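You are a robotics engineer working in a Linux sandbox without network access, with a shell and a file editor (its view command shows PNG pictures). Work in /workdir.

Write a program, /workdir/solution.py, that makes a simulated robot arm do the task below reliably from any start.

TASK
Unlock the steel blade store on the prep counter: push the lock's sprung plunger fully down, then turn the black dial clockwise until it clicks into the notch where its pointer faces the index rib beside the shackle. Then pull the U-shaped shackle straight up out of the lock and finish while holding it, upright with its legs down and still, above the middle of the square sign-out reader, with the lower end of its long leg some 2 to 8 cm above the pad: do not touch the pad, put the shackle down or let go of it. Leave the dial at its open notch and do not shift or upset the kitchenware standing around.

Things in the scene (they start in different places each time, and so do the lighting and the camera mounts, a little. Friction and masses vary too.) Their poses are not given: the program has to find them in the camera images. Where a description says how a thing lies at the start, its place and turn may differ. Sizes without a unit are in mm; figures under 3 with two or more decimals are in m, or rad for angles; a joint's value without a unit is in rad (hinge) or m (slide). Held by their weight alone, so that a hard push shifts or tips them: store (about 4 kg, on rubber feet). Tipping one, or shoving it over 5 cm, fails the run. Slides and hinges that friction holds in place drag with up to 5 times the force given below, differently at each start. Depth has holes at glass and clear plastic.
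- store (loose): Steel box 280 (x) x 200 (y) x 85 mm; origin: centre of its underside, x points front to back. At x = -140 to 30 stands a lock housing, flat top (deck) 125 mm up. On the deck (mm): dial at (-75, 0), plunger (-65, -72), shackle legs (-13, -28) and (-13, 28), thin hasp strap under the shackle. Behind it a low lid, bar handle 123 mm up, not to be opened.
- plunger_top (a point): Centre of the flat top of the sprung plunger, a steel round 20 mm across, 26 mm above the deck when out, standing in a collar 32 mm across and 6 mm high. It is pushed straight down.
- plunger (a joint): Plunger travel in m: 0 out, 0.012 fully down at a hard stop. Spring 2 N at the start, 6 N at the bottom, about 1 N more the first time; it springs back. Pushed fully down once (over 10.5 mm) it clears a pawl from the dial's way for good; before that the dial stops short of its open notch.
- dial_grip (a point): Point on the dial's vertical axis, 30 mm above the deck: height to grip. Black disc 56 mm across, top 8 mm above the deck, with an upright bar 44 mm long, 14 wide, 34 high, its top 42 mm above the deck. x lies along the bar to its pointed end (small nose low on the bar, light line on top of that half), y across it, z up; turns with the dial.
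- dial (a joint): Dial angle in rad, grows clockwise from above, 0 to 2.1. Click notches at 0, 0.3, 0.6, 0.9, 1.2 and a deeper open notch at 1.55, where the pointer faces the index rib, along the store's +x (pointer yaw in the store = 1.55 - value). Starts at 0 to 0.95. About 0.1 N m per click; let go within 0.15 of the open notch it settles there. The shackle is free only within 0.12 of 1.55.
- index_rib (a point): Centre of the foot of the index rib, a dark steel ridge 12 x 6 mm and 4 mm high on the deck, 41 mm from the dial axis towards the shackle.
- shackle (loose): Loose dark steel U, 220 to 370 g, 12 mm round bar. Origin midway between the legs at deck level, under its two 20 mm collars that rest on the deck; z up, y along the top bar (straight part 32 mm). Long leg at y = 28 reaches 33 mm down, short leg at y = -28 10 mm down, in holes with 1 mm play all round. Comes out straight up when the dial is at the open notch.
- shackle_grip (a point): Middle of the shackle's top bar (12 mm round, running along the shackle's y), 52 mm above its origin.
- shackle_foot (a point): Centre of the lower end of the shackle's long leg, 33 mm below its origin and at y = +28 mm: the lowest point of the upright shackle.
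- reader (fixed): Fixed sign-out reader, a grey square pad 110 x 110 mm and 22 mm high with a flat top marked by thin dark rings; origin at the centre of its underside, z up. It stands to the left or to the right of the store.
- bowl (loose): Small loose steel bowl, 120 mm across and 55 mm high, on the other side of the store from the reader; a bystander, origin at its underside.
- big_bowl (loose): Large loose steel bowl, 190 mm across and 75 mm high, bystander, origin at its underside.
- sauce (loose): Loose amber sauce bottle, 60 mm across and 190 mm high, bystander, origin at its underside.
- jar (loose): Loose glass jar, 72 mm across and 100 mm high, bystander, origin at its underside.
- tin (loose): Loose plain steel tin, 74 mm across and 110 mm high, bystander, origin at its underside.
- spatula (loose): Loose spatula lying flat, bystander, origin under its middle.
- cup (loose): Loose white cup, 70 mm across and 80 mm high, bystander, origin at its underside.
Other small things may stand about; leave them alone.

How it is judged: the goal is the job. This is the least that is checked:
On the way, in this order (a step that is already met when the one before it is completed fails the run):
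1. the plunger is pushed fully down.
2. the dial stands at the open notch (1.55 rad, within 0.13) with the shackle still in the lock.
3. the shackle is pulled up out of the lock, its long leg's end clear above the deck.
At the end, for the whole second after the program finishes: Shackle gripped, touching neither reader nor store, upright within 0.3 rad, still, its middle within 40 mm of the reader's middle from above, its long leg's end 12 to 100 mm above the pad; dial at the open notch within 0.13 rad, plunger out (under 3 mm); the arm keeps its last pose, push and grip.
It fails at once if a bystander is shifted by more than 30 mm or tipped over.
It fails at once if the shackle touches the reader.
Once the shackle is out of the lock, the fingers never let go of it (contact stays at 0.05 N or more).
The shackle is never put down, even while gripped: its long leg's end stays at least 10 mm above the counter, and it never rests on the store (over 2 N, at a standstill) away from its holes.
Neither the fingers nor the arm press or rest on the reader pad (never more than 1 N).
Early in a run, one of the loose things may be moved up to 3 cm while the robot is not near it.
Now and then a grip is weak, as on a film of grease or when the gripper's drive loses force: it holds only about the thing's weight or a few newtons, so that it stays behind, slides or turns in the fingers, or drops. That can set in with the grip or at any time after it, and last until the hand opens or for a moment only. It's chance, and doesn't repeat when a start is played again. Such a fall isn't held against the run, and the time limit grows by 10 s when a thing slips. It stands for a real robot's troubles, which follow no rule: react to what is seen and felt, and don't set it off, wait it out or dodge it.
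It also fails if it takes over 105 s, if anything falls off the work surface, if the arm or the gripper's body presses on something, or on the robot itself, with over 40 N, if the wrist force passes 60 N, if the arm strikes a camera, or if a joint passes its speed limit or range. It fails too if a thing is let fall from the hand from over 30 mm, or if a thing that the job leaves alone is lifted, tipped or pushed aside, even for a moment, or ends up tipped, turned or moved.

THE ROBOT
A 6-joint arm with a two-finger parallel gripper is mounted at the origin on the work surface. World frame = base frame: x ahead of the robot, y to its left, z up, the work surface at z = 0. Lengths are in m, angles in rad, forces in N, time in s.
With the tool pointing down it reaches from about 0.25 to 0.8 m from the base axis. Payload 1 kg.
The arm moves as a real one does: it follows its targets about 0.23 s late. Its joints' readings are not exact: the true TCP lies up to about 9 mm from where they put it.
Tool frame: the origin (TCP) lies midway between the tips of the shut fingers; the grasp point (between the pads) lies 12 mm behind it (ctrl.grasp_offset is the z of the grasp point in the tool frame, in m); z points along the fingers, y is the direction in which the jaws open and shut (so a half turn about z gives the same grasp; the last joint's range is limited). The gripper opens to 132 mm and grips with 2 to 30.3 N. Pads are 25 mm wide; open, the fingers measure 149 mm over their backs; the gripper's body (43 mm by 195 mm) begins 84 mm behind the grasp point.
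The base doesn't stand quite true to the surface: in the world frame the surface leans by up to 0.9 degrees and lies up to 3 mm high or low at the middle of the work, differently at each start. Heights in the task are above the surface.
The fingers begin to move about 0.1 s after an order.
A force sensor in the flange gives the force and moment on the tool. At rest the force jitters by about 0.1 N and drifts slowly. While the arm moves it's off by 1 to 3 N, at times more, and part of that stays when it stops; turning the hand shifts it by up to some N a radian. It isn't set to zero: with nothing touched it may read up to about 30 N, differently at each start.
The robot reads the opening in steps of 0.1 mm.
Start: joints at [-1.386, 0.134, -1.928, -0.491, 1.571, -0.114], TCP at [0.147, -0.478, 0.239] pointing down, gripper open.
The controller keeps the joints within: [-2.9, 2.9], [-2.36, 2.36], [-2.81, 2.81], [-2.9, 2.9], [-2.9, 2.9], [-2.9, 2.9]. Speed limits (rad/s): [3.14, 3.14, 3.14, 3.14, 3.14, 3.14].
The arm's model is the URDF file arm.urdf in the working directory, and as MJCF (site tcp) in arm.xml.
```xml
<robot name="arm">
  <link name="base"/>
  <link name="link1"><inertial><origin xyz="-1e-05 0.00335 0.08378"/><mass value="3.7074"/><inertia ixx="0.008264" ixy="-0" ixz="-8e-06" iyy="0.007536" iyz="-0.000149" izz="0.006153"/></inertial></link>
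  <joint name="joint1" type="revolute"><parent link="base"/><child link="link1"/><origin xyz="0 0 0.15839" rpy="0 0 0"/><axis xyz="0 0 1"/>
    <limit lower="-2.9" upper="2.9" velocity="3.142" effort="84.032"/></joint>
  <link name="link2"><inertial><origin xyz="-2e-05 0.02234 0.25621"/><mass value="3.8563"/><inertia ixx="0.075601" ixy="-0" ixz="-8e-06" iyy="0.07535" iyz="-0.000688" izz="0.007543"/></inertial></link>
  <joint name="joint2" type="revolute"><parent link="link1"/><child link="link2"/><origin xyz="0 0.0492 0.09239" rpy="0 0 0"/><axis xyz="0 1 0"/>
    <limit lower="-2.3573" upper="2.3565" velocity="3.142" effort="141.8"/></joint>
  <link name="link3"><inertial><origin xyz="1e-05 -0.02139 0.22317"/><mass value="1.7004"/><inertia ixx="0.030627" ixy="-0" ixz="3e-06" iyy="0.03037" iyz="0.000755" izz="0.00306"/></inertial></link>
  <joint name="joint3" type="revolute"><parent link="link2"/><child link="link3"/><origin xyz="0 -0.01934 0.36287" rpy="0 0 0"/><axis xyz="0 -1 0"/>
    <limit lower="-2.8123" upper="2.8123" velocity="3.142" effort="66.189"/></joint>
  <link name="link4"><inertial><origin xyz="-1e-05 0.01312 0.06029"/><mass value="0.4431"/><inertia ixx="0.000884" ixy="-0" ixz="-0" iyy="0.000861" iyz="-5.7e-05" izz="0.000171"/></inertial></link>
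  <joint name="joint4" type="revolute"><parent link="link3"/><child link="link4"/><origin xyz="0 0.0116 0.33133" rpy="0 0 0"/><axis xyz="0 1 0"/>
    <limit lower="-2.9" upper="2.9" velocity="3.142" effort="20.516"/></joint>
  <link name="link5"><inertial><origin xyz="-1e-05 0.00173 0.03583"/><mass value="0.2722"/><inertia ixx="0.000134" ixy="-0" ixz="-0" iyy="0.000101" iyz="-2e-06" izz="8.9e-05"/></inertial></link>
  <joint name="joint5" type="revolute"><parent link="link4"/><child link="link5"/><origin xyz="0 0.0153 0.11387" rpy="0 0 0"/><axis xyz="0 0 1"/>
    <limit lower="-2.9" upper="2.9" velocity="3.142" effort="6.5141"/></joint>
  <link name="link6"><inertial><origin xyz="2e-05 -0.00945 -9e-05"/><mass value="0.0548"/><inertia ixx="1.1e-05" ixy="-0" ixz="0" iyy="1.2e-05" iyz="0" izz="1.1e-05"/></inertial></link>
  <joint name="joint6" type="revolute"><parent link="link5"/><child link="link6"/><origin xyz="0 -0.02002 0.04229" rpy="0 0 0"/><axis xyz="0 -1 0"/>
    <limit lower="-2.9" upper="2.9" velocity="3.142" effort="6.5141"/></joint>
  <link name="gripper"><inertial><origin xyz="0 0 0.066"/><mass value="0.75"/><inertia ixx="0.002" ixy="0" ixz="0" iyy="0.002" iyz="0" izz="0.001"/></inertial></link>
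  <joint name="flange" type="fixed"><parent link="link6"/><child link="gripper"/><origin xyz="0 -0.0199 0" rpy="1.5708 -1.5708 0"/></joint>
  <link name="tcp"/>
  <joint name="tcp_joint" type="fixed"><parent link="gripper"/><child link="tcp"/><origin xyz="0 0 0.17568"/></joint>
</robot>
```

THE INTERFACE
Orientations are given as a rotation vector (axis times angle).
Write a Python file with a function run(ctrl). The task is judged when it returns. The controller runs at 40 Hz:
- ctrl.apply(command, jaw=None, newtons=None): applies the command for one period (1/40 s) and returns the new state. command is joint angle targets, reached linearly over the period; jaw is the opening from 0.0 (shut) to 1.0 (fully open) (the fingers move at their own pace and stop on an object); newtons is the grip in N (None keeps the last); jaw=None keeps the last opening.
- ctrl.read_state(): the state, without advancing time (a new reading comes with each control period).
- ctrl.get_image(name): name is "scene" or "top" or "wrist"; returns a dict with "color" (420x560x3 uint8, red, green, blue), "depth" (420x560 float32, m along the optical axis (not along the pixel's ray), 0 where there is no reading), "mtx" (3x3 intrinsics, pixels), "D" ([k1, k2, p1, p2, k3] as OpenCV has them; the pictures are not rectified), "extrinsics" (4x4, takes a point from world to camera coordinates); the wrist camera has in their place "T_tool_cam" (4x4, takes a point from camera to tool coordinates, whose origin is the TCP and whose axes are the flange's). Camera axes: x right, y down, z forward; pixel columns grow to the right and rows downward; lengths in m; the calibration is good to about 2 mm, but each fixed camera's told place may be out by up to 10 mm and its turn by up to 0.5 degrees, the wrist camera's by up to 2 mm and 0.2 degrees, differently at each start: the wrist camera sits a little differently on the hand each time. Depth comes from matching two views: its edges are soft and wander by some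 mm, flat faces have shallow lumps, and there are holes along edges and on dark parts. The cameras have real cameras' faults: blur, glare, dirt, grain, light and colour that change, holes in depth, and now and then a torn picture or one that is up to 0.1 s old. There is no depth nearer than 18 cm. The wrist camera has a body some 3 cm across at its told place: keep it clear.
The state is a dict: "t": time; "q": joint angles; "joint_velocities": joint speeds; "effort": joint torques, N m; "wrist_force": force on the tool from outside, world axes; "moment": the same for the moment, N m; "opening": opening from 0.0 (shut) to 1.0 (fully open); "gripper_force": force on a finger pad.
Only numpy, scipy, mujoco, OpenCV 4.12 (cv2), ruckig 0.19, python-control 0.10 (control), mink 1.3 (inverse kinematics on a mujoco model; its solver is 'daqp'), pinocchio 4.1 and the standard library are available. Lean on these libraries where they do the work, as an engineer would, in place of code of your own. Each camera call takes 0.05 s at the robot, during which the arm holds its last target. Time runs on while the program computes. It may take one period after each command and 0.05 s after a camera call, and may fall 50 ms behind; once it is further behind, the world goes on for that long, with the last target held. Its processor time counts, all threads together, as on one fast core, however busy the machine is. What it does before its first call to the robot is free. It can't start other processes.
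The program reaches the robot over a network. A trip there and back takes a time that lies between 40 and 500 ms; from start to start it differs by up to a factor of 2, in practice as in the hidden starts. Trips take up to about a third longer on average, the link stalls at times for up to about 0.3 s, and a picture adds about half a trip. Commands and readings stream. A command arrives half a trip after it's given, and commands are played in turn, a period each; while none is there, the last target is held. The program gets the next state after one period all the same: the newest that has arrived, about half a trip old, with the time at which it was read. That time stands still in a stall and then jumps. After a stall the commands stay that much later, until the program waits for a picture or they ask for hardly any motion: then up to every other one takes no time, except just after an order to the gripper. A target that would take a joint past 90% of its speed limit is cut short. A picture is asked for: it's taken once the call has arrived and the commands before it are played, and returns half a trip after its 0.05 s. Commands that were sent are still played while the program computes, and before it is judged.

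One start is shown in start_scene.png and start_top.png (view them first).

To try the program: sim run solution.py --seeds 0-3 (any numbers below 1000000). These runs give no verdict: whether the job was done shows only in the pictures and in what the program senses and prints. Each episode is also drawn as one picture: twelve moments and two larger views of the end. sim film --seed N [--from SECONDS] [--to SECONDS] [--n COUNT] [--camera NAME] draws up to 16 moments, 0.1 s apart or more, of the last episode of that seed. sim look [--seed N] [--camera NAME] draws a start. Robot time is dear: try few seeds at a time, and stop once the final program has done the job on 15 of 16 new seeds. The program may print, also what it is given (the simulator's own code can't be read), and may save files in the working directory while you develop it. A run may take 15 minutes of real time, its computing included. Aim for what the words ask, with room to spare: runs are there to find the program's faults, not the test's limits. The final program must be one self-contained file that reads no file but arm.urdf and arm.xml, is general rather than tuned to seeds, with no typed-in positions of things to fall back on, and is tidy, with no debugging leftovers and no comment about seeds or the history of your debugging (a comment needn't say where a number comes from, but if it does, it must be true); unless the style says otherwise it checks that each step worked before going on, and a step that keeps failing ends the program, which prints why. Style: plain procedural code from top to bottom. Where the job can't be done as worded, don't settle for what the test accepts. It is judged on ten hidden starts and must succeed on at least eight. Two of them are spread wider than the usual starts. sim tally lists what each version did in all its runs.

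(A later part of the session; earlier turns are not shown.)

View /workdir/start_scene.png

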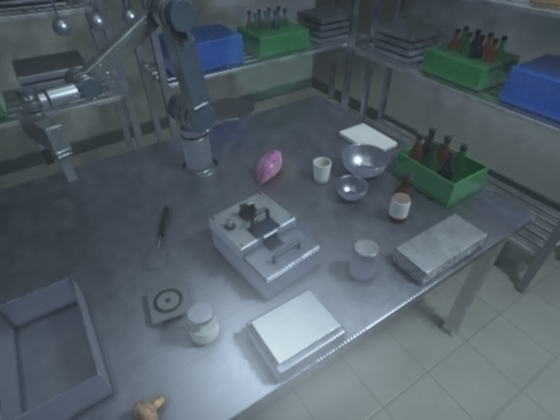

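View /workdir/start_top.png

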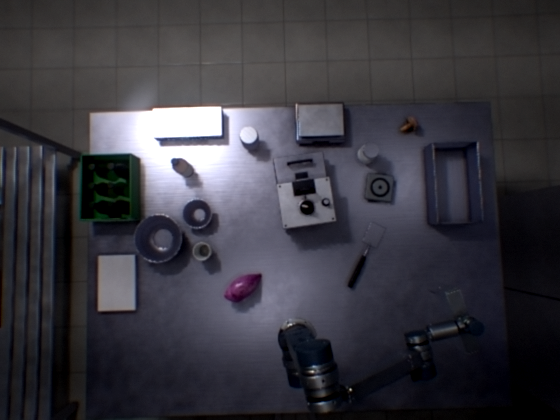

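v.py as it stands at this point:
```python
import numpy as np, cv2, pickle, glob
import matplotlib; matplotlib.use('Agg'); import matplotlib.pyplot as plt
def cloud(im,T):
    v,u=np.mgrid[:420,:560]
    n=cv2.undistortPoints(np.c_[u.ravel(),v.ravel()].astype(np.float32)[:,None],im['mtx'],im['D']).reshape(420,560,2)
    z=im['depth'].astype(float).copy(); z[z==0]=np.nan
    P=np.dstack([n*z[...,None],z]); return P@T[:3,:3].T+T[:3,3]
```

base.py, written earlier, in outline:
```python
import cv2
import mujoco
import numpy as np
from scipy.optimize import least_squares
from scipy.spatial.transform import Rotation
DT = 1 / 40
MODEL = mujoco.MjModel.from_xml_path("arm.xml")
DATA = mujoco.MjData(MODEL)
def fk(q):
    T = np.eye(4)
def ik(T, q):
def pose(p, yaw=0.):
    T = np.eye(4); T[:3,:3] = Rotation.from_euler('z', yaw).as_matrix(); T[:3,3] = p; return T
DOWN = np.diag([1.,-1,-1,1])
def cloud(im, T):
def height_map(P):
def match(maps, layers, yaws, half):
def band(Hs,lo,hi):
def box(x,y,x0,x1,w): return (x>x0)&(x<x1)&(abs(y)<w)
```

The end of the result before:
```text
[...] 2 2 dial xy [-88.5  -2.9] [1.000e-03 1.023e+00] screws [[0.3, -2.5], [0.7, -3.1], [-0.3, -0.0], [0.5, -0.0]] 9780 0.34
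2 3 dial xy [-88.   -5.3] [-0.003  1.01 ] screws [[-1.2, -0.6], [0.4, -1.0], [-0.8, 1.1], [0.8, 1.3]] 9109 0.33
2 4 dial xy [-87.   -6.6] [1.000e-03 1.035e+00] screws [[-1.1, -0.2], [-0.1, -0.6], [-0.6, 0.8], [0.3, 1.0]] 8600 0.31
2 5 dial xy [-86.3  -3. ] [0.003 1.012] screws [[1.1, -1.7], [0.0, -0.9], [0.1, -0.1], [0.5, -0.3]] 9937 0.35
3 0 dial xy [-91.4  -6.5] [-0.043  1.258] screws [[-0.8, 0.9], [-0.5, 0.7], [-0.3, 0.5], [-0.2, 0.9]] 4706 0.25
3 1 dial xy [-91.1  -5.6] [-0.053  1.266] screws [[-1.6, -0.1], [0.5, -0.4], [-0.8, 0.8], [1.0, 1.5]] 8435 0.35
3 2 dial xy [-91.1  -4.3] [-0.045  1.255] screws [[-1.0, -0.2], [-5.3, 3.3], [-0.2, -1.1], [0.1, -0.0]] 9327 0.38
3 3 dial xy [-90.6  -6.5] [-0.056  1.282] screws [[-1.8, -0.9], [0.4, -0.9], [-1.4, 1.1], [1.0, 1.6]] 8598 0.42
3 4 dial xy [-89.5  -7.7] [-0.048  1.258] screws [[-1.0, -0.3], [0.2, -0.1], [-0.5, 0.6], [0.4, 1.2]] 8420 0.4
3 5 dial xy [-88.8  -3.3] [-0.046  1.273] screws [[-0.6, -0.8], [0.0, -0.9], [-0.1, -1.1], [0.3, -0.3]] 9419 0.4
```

```bash
cd /workdir; cat > solution.py <<'E'
"""Unlock the blade store and hold its shackle above the sign-out reader.

Poses are 4x4 matrices in the world frame. The deck frame has the store's axes
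and lies on the top of the lock housing. Lengths are in m.
"""
from types import SimpleNamespace

import cv2
import mink
import mujoco
import numpy as np
import ruckig
from numpy.linalg import inv, norm
from scipy.optimize import least_squares
from scipy.spatial.transform import Rotation

DT = 1 / 40
JAW_SPAN = 0.132
GRIP_N = 30.0
TRIES = 3
TRAVEL_Z = 0.30
DOWN = np.diag([1.0, -1.0, -1.0, 1.0])

DECK_Z = 0.125
READER_Z = 0.022
DIAL = np.array([-0.075, 0.0, 0.0])
PLUNGER_TOP = np.array([-0.065, -0.072, 0.026])
PLUNGER_TRAVEL = 0.012
SHACKLE = np.array([-0.013, 0.0, 0.0])
BAR_Z = 0.052
FOOT_Z = -0.033

cv2.setNumThreads(1)
MODEL = mujoco.MjModel.from_xml_path("arm.xml")
CONFIG = mink.Configuration(MODEL)
TCP_TASK = mink.FrameTask("tcp", "site", position_cost=1.0, orientation_cost=0.3)


class StepFailed(Exception):
    """A step could not be done; the message says why."""


# ---------------------------------------------------------------- geometry

def pose(xyz=(0, 0, 0), yaw=0.0):
    c, s = np.cos(yaw), np.sin(yaw)
    return np.array([[c, -s, 0, xyz[0]], [s, c, 0, xyz[1]], [0, 0, 1, xyz[2]], [0, 0, 0, 1.0]])


def up(height):
    return np.array([0.0, 0.0, height])


def transform(T, points):
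    return points @ T[:3, :3].T + T[:3, 3]


def yaw_of(T):
    return np.arctan2(T[1, 0], T[0, 0])


def hand(frame, xyz, yaw):
    """Tool pose at a point of a frame, fingers along its -z, pads along yaw."""
    return frame @ pose(xyz, yaw) @ DOWN


def forward(q):
    CONFIG.update(q)
    return CONFIG.get_transform_frame_to_world("tcp", "site").as_matrix()


def inverse(T, q):
    CONFIG.update(q)
    TCP_TASK.set_target(mink.SE3.from_matrix(T))
    for _ in range(60):
        step = mink.solve_ik(CONFIG, [TCP_TASK], 1.0, "daqp", damping=1e-6)
        size = np.abs(step).max()
        CONFIG.integrate_inplace(step, 0.3 / max(size, 0.3))
        if size < 3e-3:
            break
    if norm(TCP_TASK.compute_error(CONFIG)) > 2e-3:
        raise StepFailed(f"the arm cannot reach {T[:3, 3].round(3)}")
    return CONFIG.q


# ------------------------------------------------------------------ motion

def send(arm, q):
    arm.q = q
    arm.state = arm.ctrl.apply(q, jaw=arm.gap / JAW_SPAN, newtons=arm.grip)


def hold(arm, seconds):
    """Keep the target for a while; return the mean wrist force."""
    forces = []
    for _ in range(round(seconds / DT)):
        send(arm, arm.q)
        forces.append(arm.state["wrist_force"])
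    return np.mean(forces, axis=0)


def settle(arm, tolerance=0.001):
    """Wait until the joints have caught up with their targets."""
    for _ in range(60):
        send(arm, arm.q)
        if np.abs(arm.state["q"] - arm.q).max() < tolerance:
            break


def progress(duration_at_speed, ramp):
    """Jerk-limited fractions of a path, from 0 to 1, one for each period."""
    speed = 1 / max(duration_at_speed, 0.1)
    plan, path = ruckig.InputParameter(1), ruckig.Trajectory(1)
    plan.target_position = [1.0]
    plan.max_velocity = [speed]
    plan.max_acceleration = [2 * speed / ramp]
    plan.max_jerk = [4 * speed / ramp**2]
    ruckig.Ruckig(1).calculate(plan, path)
    times = np.linspace(0, path.duration, int(path.duration / DT) + 2)[1:]
    return [path.at_time(t)[0][0] for t in times]


def swing(arm, q):
    """Move through free space, straight in joint space."""
    start = arm.q
    for s in progress(np.max(np.abs(q - start) / [1.2, 1.0, 1.2, 1.5, 1.5, 2.4]), 0.5):
        send(arm, start + s * (q - start))


def move(arm, T, speed=0.25, spin=1.8, ramp=0.3, stop=None):
    """Move the tool in a line. Return False if stop(state) ended the move early."""
    start = forward(arm.q)
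    shift = T[:3, 3] - start[:3, 3]
    turn = Rotation.from_matrix(T[:3, :3] @ start[:3, :3].T).as_rotvec()
    for s in progress(max(norm(shift) / speed, norm(turn) / spin), ramp):
        target = pose(start[:3, 3] + s * shift)
        target[:3, :3] = Rotation.from_rotvec(s * turn).as_matrix() @ start[:3, :3]
        send(arm, inverse(target, arm.q))
        if stop and stop(arm.state):
            return False
    return True


def pushed(rest, newtons):
    """Stop condition: the wrist force has left its resting value."""
    return lambda state: norm(state["wrist_force"] - rest) > newtons


def gap_now(arm):
    return arm.state["opening"] * JAW_SPAN


def set_jaw(arm, gap):
    """Open or shut the fingers and wait until they arrive or press on something."""
    arm.gap = gap
    for _ in range(80):
        send(arm, arm.q)
        gripping = gap == 0 and arm.state["gripper_force"] > 0.8 * arm.grip
        if gripping or abs(gap_now(arm) - gap) < 0.002:
            break


# -------------------------------------------------------------- perception

def cloud(image, camera):
    """World points of a depth picture, without those smeared across depth edges."""
    depth = image["depth"]
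    kernel = np.ones((3, 3), np.uint8)
    spread = cv2.dilate(depth, kernel) - cv2.erode(np.where(depth > 0, depth, 9), kernel)
    rows, cols = np.nonzero((depth > 0) & (spread < 0.035 * depth))
    pixels = np.c_[cols, rows].astype(np.float32)[:, None]
    rays = cv2.undistortPoints(pixels, image["mtx"], image["D"])[:, 0]
    z = depth[rows, cols]
    return transform(camera, np.c_[rays * z[:, None], z])


def fixed_cloud(arm, name):
    image = arm.ctrl.get_image(name)
    return cloud(image, inv(image["extrinsics"]))


def wrist_cloud(arm):
    settle(arm, 0.002)
    image = arm.ctrl.get_image("wrist")
    send(arm, arm.q)
    return cloud(image, forward(arm.state["q"]) @ pose(arm.camera_shift) @ image["T_tool_cam"])


def level(points, tolerances):
    """Pose of the nearly level plane on which most of the points lie."""
    if len(points) < 200:
        raise StepFailed("too little depth to see a surface")
    points = points[::1 + len(points) // 5000]
    rows = np.c_[points[:, :2], np.ones(len(points))]
    plane = up(np.median(points[:, 2]))
    for tolerance in tolerances:
        near = np.abs(points[:, 2] - rows @ plane) < tolerance
        plane = np.linalg.lstsq(rows[near], points[near, 2], rcond=None)[0]
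    T = pose(up(plane[2]))
    T[:3, :3] = Rotation.from_rotvec([plane[1], -plane[0], 0]).as_matrix()
    return T


def inside(points, x0, x1, half_width):
    x, y = points[..., 0], points[..., 1]
    return (x > x0) & (x < x1) & (np.abs(y) < half_width)


def height_map(points, reach, cell):
    """Highest point in each cell of a square about the origin; NaN where unseen."""
    size = 2 * round(reach / cell) + 1
    index = np.rint(points[:, :2] / cell).astype(int) + size // 2
    keep = ((index >= 0) & (index < size)).all(axis=1)
    heights = np.full((size, size), np.nan)
    np.fmax.at(heights, tuple(index[keep].T), points[keep, 2])
    return heights


def match(heights, cell, template, yaws):
    """Best pose of a template in a height map, and its score from -1 to 1.

    A template is a list of (lowest height, highest height, region test).
    """
    half = round(0.21 / cell)
    grid = np.moveaxis(np.mgrid[-half:half + 1, -half:half + 1] * cell, 0, -1)
    votes = [np.where(np.isnan(heights), 0, np.where((heights > low) & (heights < high), 1, -1))
             .astype(np.float32) for low, high, _ in template]
    best, best_score = None, -np.inf
    for yaw in yaws:
        local = grid @ pose(yaw=yaw)[:2, :2]
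        score = 0
        for vote, (_, _, region) in zip(votes, template):
            mask = region(local).astype(np.float32)
            score += cv2.filter2D(vote, -1, mask / mask.sum(), borderType=cv2.BORDER_CONSTANT)
        if score.max() > best_score:
            index = np.array(np.unravel_index(score.argmax(), score.shape))
            best, best_score = pose([*(index - len(heights) // 2) * cell, 0], yaw), score.max()
    return best, best_score / len(template)


STORE_TEMPLATE = [
    (0.11, 0.145, lambda p: inside(p, -0.14, 0.03, 0.1)),
    (0.075, 0.11, lambda p: inside(p, 0.03, 0.14, 0.1)),
    (-0.05, 0.06, lambda p: inside(p, -0.16, 0.16, 0.12) & ~inside(p, -0.145, 0.145, 0.105)),
]
READER_TEMPLATE = [
    (0.012, 0.034, lambda p: inside(p, -0.055, 0.055, 0.055)),
    (-0.05, 0.012, lambda p: inside(p, -0.075, 0.075, 0.075) & ~inside(p, -0.06, 0.06, 0.06)),
]
READER_YAWS = np.arange(0, np.pi / 2, 0.13)


def counter_map(arm):
    """Frame on the counter ahead of the robot, and the fixed cameras' heights above it."""
    middle = pose([0.5, 0, 0])
    frames, maps = [], []
    for name in ("top", "scene"):
        points = transform(inv(middle), fixed_cloud(arm, name))
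        points = points[inside(points, -0.4, 0.45, 0.65) & (np.abs(points[:, 2] - 0.1) < 0.16)]
        surface = level(points[points[:, 2] < 0.04], (0.025, 0.015, 0.008, 0.008))
        frames.append(middle @ surface)
        maps.append(height_map(transform(inv(surface), points), 0.65, 0.005))
    return frames[0], np.where(np.isnan(maps[0]), maps[1], maps[0])


def survey(arm):
    """Rough poses of the deck and of the reader's top, from the fixed cameras."""
    for _ in range(TRIES):
        counter, heights = counter_map(arm)
        store, store_score = match(heights, 0.005, STORE_TEMPLATE, np.arange(-1.6, 1.6, 0.1))
        reader, reader_score = match(heights, 0.005, READER_TEMPLATE, READER_YAWS)
        print('DBG survey', store_score, reader_score)
        if min(store_score, reader_score) > 0.45:
            return counter @ store @ pose(up(DECK_Z)), counter @ reader @ pose(up(READER_Z))
    raise StepFailed("the fixed cameras do not show both the store and the reader")


def see_reader(arm, rough):
    """Pose of the reader's top, from the wrist camera."""
    for _ in range(TRIES):
        frame = rough @ pose(-up(READER_Z))
        points = transform(inv(frame), wrist_cloud(arm))
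        points = points[inside(points, -0.16, 0.16, 0.16)]
        surface = level(points[points[:, 2] < 0.035], (0.012, 0.006, 0.003))
        heights = height_map(transform(inv(surface), points), 0.15, 0.003)
        reader, score = match(heights, 0.003, READER_TEMPLATE, READER_YAWS)
        print('DBG reader', score, (surface@reader)[:3,3])
        if score > 0.6:
            return frame @ surface @ reader @ pose(up(READER_Z))
    raise StepFailed("the wrist camera does not show the reader")


def to_solid(overshoot):
    """Signed distance to a box or post, from the overshoot along each of its axes."""
    return norm(np.maximum(overshoot, 0), axis=1) + np.minimum(overshoot.max(axis=1), 0)


def to_post(points, centre, radius, top):
    return to_solid(np.c_[norm(points[:, :2] - centre[:2], axis=1) - radius, points[:, 2] - top])


def to_shackle(points):
    """Signed distance to the shackle, for points in its own frame."""
    x, y, z = points.T
    in_plane = to_solid(np.c_[np.abs(y) - 0.016, z - 0.040]) - 0.012
    in_plane = np.where(z < 0.040, np.minimum(np.abs(np.abs(y) - 0.028), BAR_Z - z), in_plane)
    past_end = np.maximum(np.where(y > 0, FOOT_Z, -0.010) + 0.006 - z, 0)
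    return np.sqrt(x**2 + in_plane**2 + past_end**2) - 0.006


def to_lock(points, pointer):
    """Signed distance to the housing and what stands on it, in the deck frame."""
    on_dial = transform(inv(pose(DIAL, pointer)), points)
    return np.min([
        to_solid(np.abs(points - [-0.055, 0, -0.06]) - [0.085, 0.1, 0.06]),
        to_solid(np.abs(on_dial - up(0.021)) - [0.022, 0.007, 0.021]),
        to_post(points, DIAL, 0.028, 0.008),
        to_post(points, PLUNGER_TOP, 0.010, PLUNGER_TOP[2]),
        to_post(points, PLUNGER_TOP, 0.016, 0.006),
        to_shackle(points - SHACKLE),
    ], axis=0)


def fit_lock(world, deck):
    """Fit the lock's shape to wrist points; return the deck, the pointer's yaw and the fit's share."""
    points = transform(inv(deck), world)
    on_deck = inside(points, -0.13, 0.02, 0.09) & (np.abs(points[:, 2]) < 0.025)
    deck = deck @ level(points[on_deck], (0.006, 0.003, 0.0015, 0.001))
    heights = height_map(transform(inv(deck), world) + up(DECK_Z), 0.21, 0.004)
    deck = deck @ match(heights, 0.004, STORE_TEMPLATE, np.arange(-0.2, 0.21, 0.05))[0]

    points = transform(inv(deck), world)
    points = points[inside(points, -0.155, 0.045, 0.115) & (points[:, 2] > -0.004) & (points[:, 2] < 0.062)]
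    bar = points[(norm(points[:, :2] - DIAL[:2], axis=1) < 0.035) & (np.abs(points[:, 2] - 0.042) < 0.003)]
    if len(bar) < 60:
        return deck, 0.0, 0.0
    along = np.linalg.eigh(np.cov(bar[:, :2].T))[1][:, 1]
    # The pointer's yaw lies between -0.55 and 1.55, which tells the bar's ends apart.
    pointer = (np.arctan2(along[1], along[0]) + 1.07) % np.pi - 1.07

    raised = points[:, 2] > 0.004
    rim = ~inside(points, -0.132, 0.022, 0.092) & ~inside(points, 0, 0.05, 0.045)
    points = points[raised | rim]
    points = points[::1 + len(points) // 2500]

    def misfit(x):
        return to_lock(transform(inv(pose([x[0], x[1], 0], x[2])), points), x[3])

    x = [0, 0, 0, pointer]
    for scale in (0.002, 0.0007):
        x = least_squares(misfit, x, loss="cauchy", f_scale=scale, x_scale=[1, 1, 10, 50], max_nfev=12).x
    share = np.mean(np.abs(misfit(x)[points[:, 2] > 0.004]) < 0.002)
    return deck @ pose([x[0], x[1], 0], x[2]), x[3], share


def see_lock(arm, deck):
    """Pose of the deck and yaw of the dial's pointer on it, from the wrist camera."""
    for _ in range(TRIES):
        seen, pointer, share = fit_lock(wrist_cloud(arm), deck)
        print('DBG lock', round(arm.state['t'],1), seen[:3,3].round(4), round(yaw_of(seen),3), round(pointer,3), round(share,2))
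        if share > 0.7:
            return seen, pointer
    raise StepFailed("the wrist camera does not show the lock")


# ------------------------------------------------------------------- steps

def lookout(deck, yaw):
    """Tool pose from which the wrist camera sees the whole deck."""
    return hand(deck, [-0.055, 0, 0.10], yaw)


def calibrate_camera(arm, deck):
    """Look at the lock from opposite sides, where the camera's mounting error shows with opposite signs."""
    move(arm, lookout(deck, -np.pi / 2))
    first, _ = see_lock(arm, deck)
    swing(arm, arm.q - [0, 0, 0, 0, 0, np.pi])
    second, pointer = see_lock(arm, first)
    error = (transform(second, DIAL) - transform(first, DIAL)) / 2
    error[2] = 0
    print('DBG cam', error)
    if norm(error) > 0.005:
        raise StepFailed("two views of the lock disagree")
    arm.camera_shift = -forward(arm.q)[:3, :3].T @ error
    return pose(-error) @ second, pointer


def push_plunger(arm, deck, yaw):
    arm.gap = 0.0
    move(arm, hand(deck, PLUNGER_TOP + up(0.05), yaw))
    move(arm, hand(deck, PLUNGER_TOP + up(0.006), yaw), 0.12)
    settle(arm)
    rest = hold(arm, 0.25)
    move(arm, hand(deck, PLUNGER_TOP - up(0.008), yaw), 0.02, stop=pushed(rest, 12))
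    settle(arm)
    move(arm, hand(deck, PLUNGER_TOP - up(0.018), yaw), 0.002, stop=pushed(rest, 11))
    hold(arm, 1.0)
    move(arm, hand(deck, PLUNGER_TOP + up(0.05), yaw), 0.12)


def turn_dial(arm, deck, pointer):
    arm.gap = 0.034
    move(arm, hand(deck, DIAL + up(0.075), pointer))
    rest = hold(arm, 0.2)
    move(arm, hand(deck, DIAL + up(0.017), pointer), 0.08)
    settle(arm)
    set_jaw(arm, 0.0)
    hold(arm, 0.5)
    move(arm, hand(deck, DIAL + up(0.017), 0.0), spin=0.7)
    settle(arm)
    hold(arm, 0.3)
    set_jaw(arm, 0.034)
    move(arm, hand(deck, DIAL + up(0.075), 0.0), 0.12)


def pull_shackle(arm, deck):
    yaw = np.pi / 2
    arm.gap = 0.028
    move(arm, hand(deck, SHACKLE + up(0.075), yaw))
    settle(arm, 0.01)
    move(arm, hand(deck, SHACKLE + up(0.026), yaw), 0.08)
    settle(arm)
    rest = hold(arm, 0.25)
    set_jaw(arm, 0.0)
    hold(arm, 0.5)
    move(arm, hand(deck, SHACKLE + up(0.07), yaw), 0.025, stop=pushed(rest, 20))
    move(arm, hand(deck, SHACKLE + up(0.15), yaw), 0.12)
    wrist_cloud(arm)


def do_job(arm):
    deck, reader = survey(arm)
    move(arm, pose(up(TRAVEL_Z - forward(arm.q)[2, 3])) @ forward(arm.q))
    swing(arm, inverse(hand(pose(reader[:3, 3]), up(TRAVEL_Z - READER_Z), yaw_of(deck)), arm.q))
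    reader = see_reader(arm, reader)
    swing(arm, inverse(pose(up(0.06)) @ lookout(deck, -np.pi / 2), arm.q))
    deck, pointer = calibrate_camera(arm, deck)
    push_plunger(arm, deck, pointer)
    turn_dial(arm, deck, pointer)
    arm.gap = JAW_SPAN
    move(arm, lookout(deck, np.pi / 2))
    deck, pointer = see_lock(arm, deck)
    pull_shackle(arm, deck)
    yaw = yaw_of(forward(arm.q))
    move(arm, hand(pose(reader[:3, 3]), up(0.253), yaw))
    move(arm, hand(pose(reader[:3, 3]), up(0.055 + 0.059), yaw), 0.15)
    wrist_cloud(arm)
    fixed_cloud(arm, 'scene')


def run(ctrl):
    state = ctrl.read_state()
    arm = SimpleNamespace(ctrl=ctrl, state=state, q=np.array(state["q"]), gap=JAW_SPAN,
                          grip=GRIP_N, camera_shift=np.zeros(3))
    try:
        do_job(arm)
        print("Done: holding the shackle above the reader.")
    except StepFailed as reason:
        print(f"Stopped: {reason}.")
E
cat > tail.py <<'E'

_run = run
def run(ctrl):
    import pickle, time, os
    class P:
        grasp_offset=ctrl.grasp_offset
        log=[]; ims=[]
        def apply(s,q,jaw=None,newtons=None):
            st=ctrl.apply(q,jaw=jaw,newtons=newtons); s.log.append((np.array(q),jaw,st)); return st
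        def read_state(s): return ctrl.read_state()
        def get_image(s,n):
            im=ctrl.get_image(n); s.ims.append((n,im,ctrl.read_state())); return im
    p=P()
    try: _run(p)
    finally:
        name='r%d'%(time.time()*100%1e7); print('LOG',name)
        pickle.dump((p.log,p.ims),open('/workdir/data/%s.pkl'%name,'wb'))
E
cat > dev.sh <<'E'
cat solution.py $2 tail.py > dev.py; sim run dev.py --seeds $1
E
cat > pl.py <<'E'
import sys
from v import *
from base import fk
names=sys.argv[3:]; t0,t1=float(sys.argv[1]),float(sys.argv[2])
fig,ax=plt.subplots(5,len(names),figsize=(max(16,8*len(names)),14),squeeze=False,sharex=True)
for k,n in enumerate(names):
    L,I=pickle.load(open(f'data/{n}.pkl','rb')); L=[l for l in L if t0<l[2]['t']<t1]; t=[s['t'] for q,j,s in L]
    a=ax[:,k]
    a[0].plot(t,[fk(q)[2,3] for q,j,s in L]); a[0].plot(t,[fk(s['q'])[2,3] for q,j,s in L])
    a[1].plot(t,[(fk(s['q'])-fk(q))[:3,3]*1e3 for q,j,s in L]); a[1].set_ylim(-3,3)
    a[2].plot(t,[s['wrist_force']-L[0][2]['wrist_force'] for q,j,s in L]); a[3].plot(t,[s['moment']-L[0][2]['moment'] for q,j,s in L])
    a[4].plot(t,[s['opening']*132 for q,j,s in L]); a[4].plot(t,[s['gripper_force'] for q,j,s in L]); a[4].set_ylim(-1,40)
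    for x in a: x.grid()
plt.tight_layout(); plt.savefig('m.png',dpi=80)
E
sh dev.sh 0-2
```

```text
seed 0: ran (43.94 s, 1.02 s of it while the program computed)
  peaks (forces smoothed over 0.04 s; joint_speed as a share of its limit): {'wrist_N': 22.7, 'joint_speed': 0.76}
  printed:
    DBG survey 0.7885075 0.903131
    DBG reader 0.9570676 [-7.43643845e-08  8.99892794e-03 -1.02441665e-02]
    DBG lock 7.3 [ 0.5057 -0.1414  0.1187] -0.351 1.017 0.94
    DBG lock 10.6 [ 0.5041 -0.1444  0.1186] -0.341 1.075 0.92
    DBG cam [-0.00090874 -0.00183851  0.        ]
    DBG lock 29.8 [ 0.505  -0.1421  0.1185] -0.338 -0.008 0.93
    Done: holding the shackle above the reader.
    LOG r2669937
seed 1: ran (43.57 s, 0.96 s of it while the program computed)
  peaks (forces smoothed over 0.04 s; joint_speed as a share of its limit): {'wrist_N': 20.43, 'joint_speed': 0.76}
  printed:
    DBG survey 0.7560053 0.86321795
    DBG reader 0.96435153 [-0.00599611 -0.02099644 -0.00568647]
    DBG lock 7.9 [0.4795 0.1459 0.1188] 0.337 0.995 0.94
    DBG lock 11.1 [0.4765 0.1403 0.119 ] 0.318 0.928 0.92
    DBG cam [-0.00175967 -0.00208894  0.        ]
    DBG lock 30.2 [0.4786 0.1425 0.1187] 0.313 0.006 0.94
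    Done: holding the shackle above the reader.
    LOG r2669904
seed 2: ran (44.08 s, 1.02 s of it while the program computed)
  peaks (forces smoothed over 0.04 s; joint_speed as a share of its limit): {'wrist_N': 26.87, 'joint_speed': 0.76}
  printed:
    DBG survey 0.8119959 0.8624698
    DBG reader 0.95516443 [-0.0209955   0.00299853 -0.01116545]
    DBG lock 7.3 [ 0.5925 -0.0391  0.1154] -0.258 1.222 0.94
    DBG lock 10.6 [ 0.5905 -0.045   0.1157] -0.292 1.159 0.93
    DBG cam [-0.00063938 -0.00172194  0.        ]
    DBG lock 30.2 [ 0.5916 -0.0428  0.1155] -0.288 -0.006 0.93
    Done: holding the shackle above the reader.
    LOG r2670016
seed 0 drawn, picture: /workdir/pics/film_8_0.png
seed 1 drawn, picture: /workdir/pics/film_8_1.png
seed 2 drawn, picture: /workdir/pics/film_8_2.png
3 run
```

```bash
cd /workdir; python pl.py 11 45 r2669937 r2669904 r2670016
```

View /workdir/m.png

View /workdir/pics/film_8_1.png

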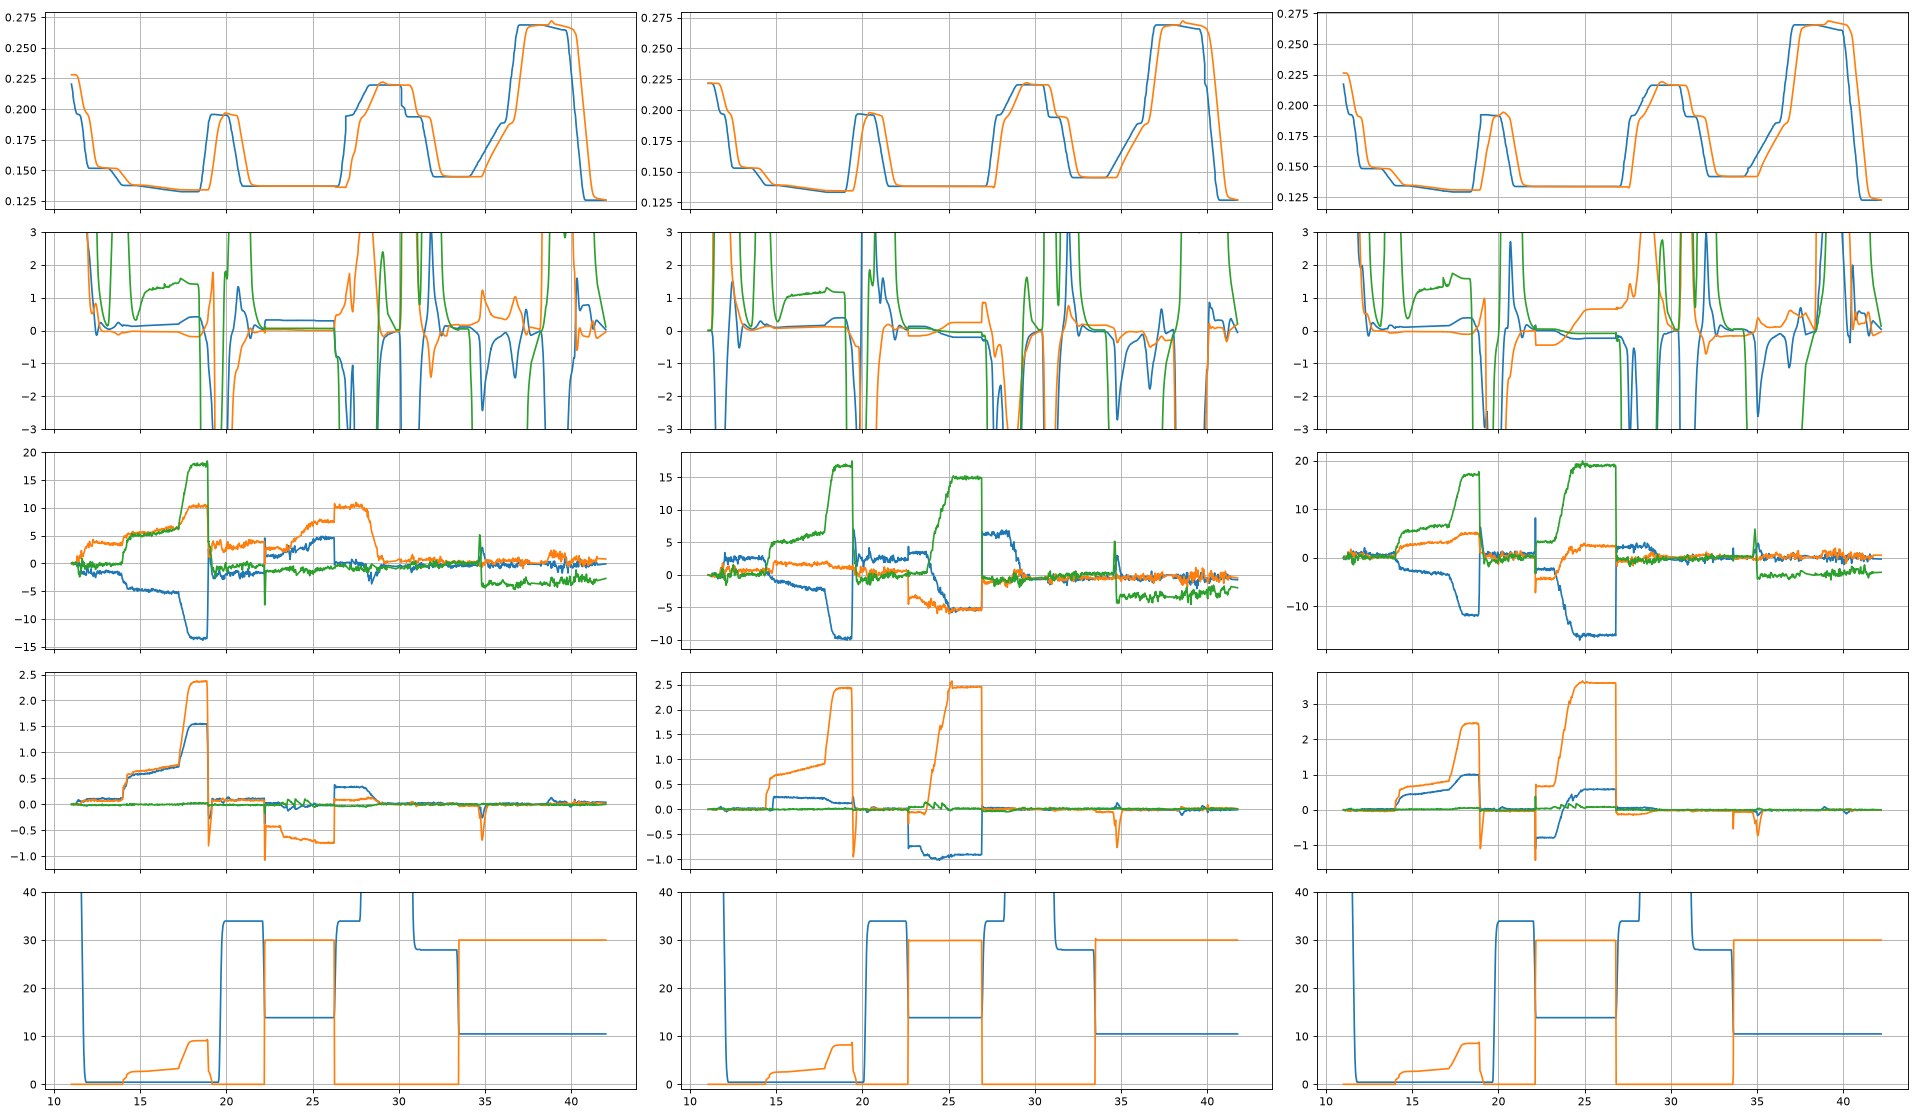

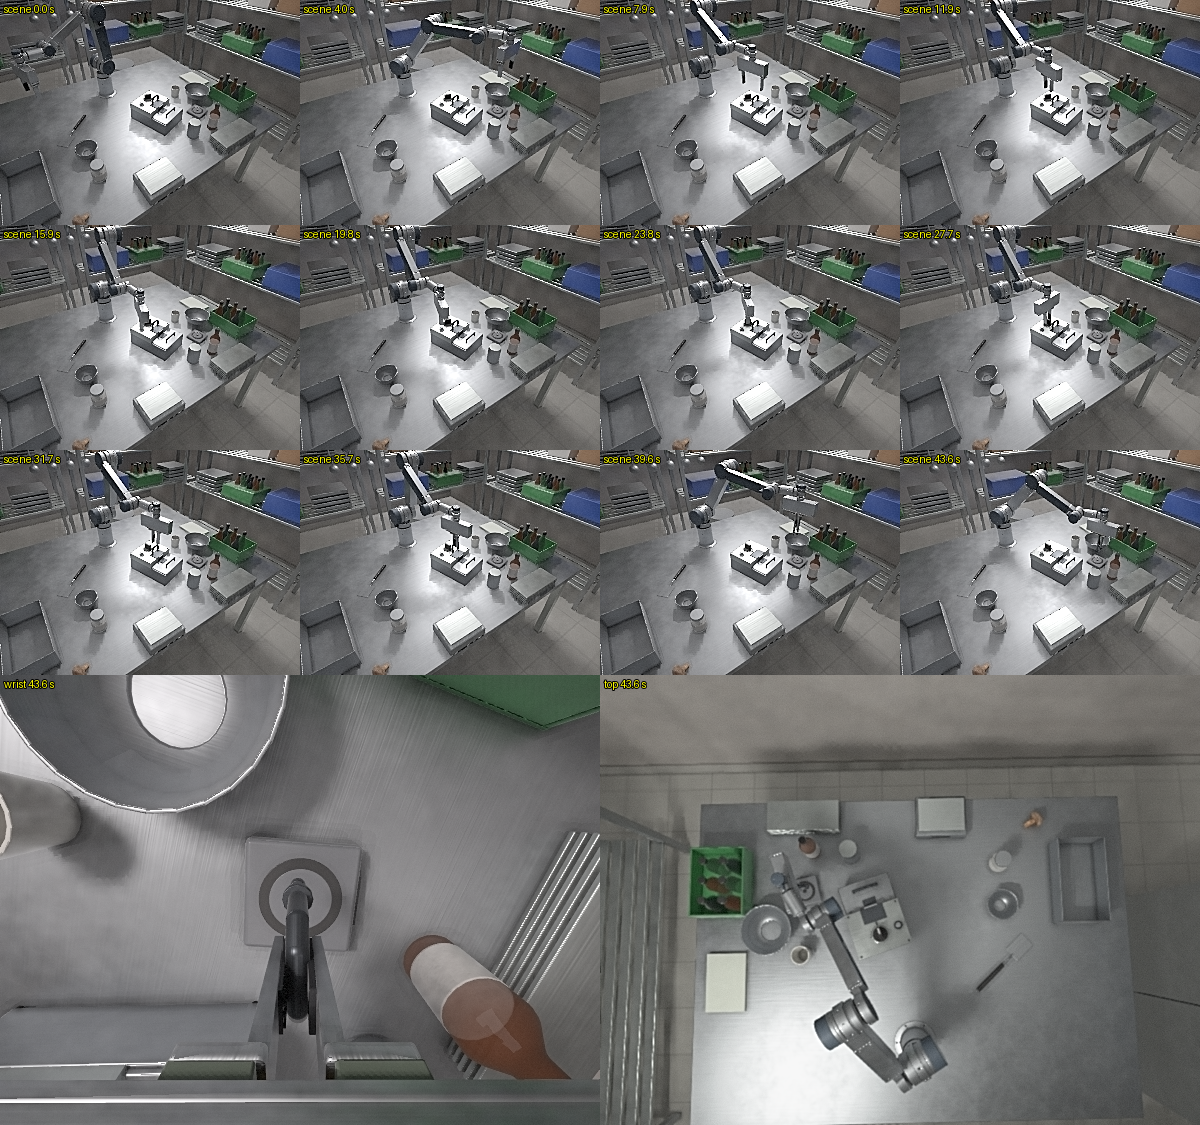

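```bash
cd /workdir; python - <<'E'
from v import *
import solution as S
fig,ax=plt.subplots(3,5,figsize=(22,13))
for k,n in enumerate('r2669937 r2669904 r2670016'.split()):
    L,I=pickle.load(open(f'data/{n}.pkl','rb'))
    _,im,s=I[-3]
    ax[k,0].imshow(im['color'][150:350,180:380]); ax[k,1].imshow(im['depth'][150:350,180:380],vmin=.15,vmax=.3,cmap='turbo')
    for j,(_,im,s) in enumerate(I[-3:-1]):
        P=S.cloud(im,im['T_tool_cam']); P=P[(abs(P[:,1])<.02)&(abs(P[:,0])<.07)&(P[:,2]<.1)]
        ax[k,2+j].scatter(P[:,0],-P[:,2],s=4,c=P[:,1]); ax[k,2+j].set_xlim(-.06,.06); ax[k,2+j].set_ylim(-.1,.04);ax[k,2+j].grid()
    _,im,s=I[-1]; P=S.cloud(im,np.linalg.inv(S.forward(s['q']))@np.linalg.inv(im['extrinsics'])); P=P[(abs(P[:,1])<.04)&(abs(P[:,0])<.09)&(abs(P[:,2])<.14)]
    ax[k,4].scatter(P[:,0],-P[:,2],s=8,c=P[:,1])
plt.tight_layout(); plt.savefig('m.png',dpi=80)
E
```

View /workdir/m.png

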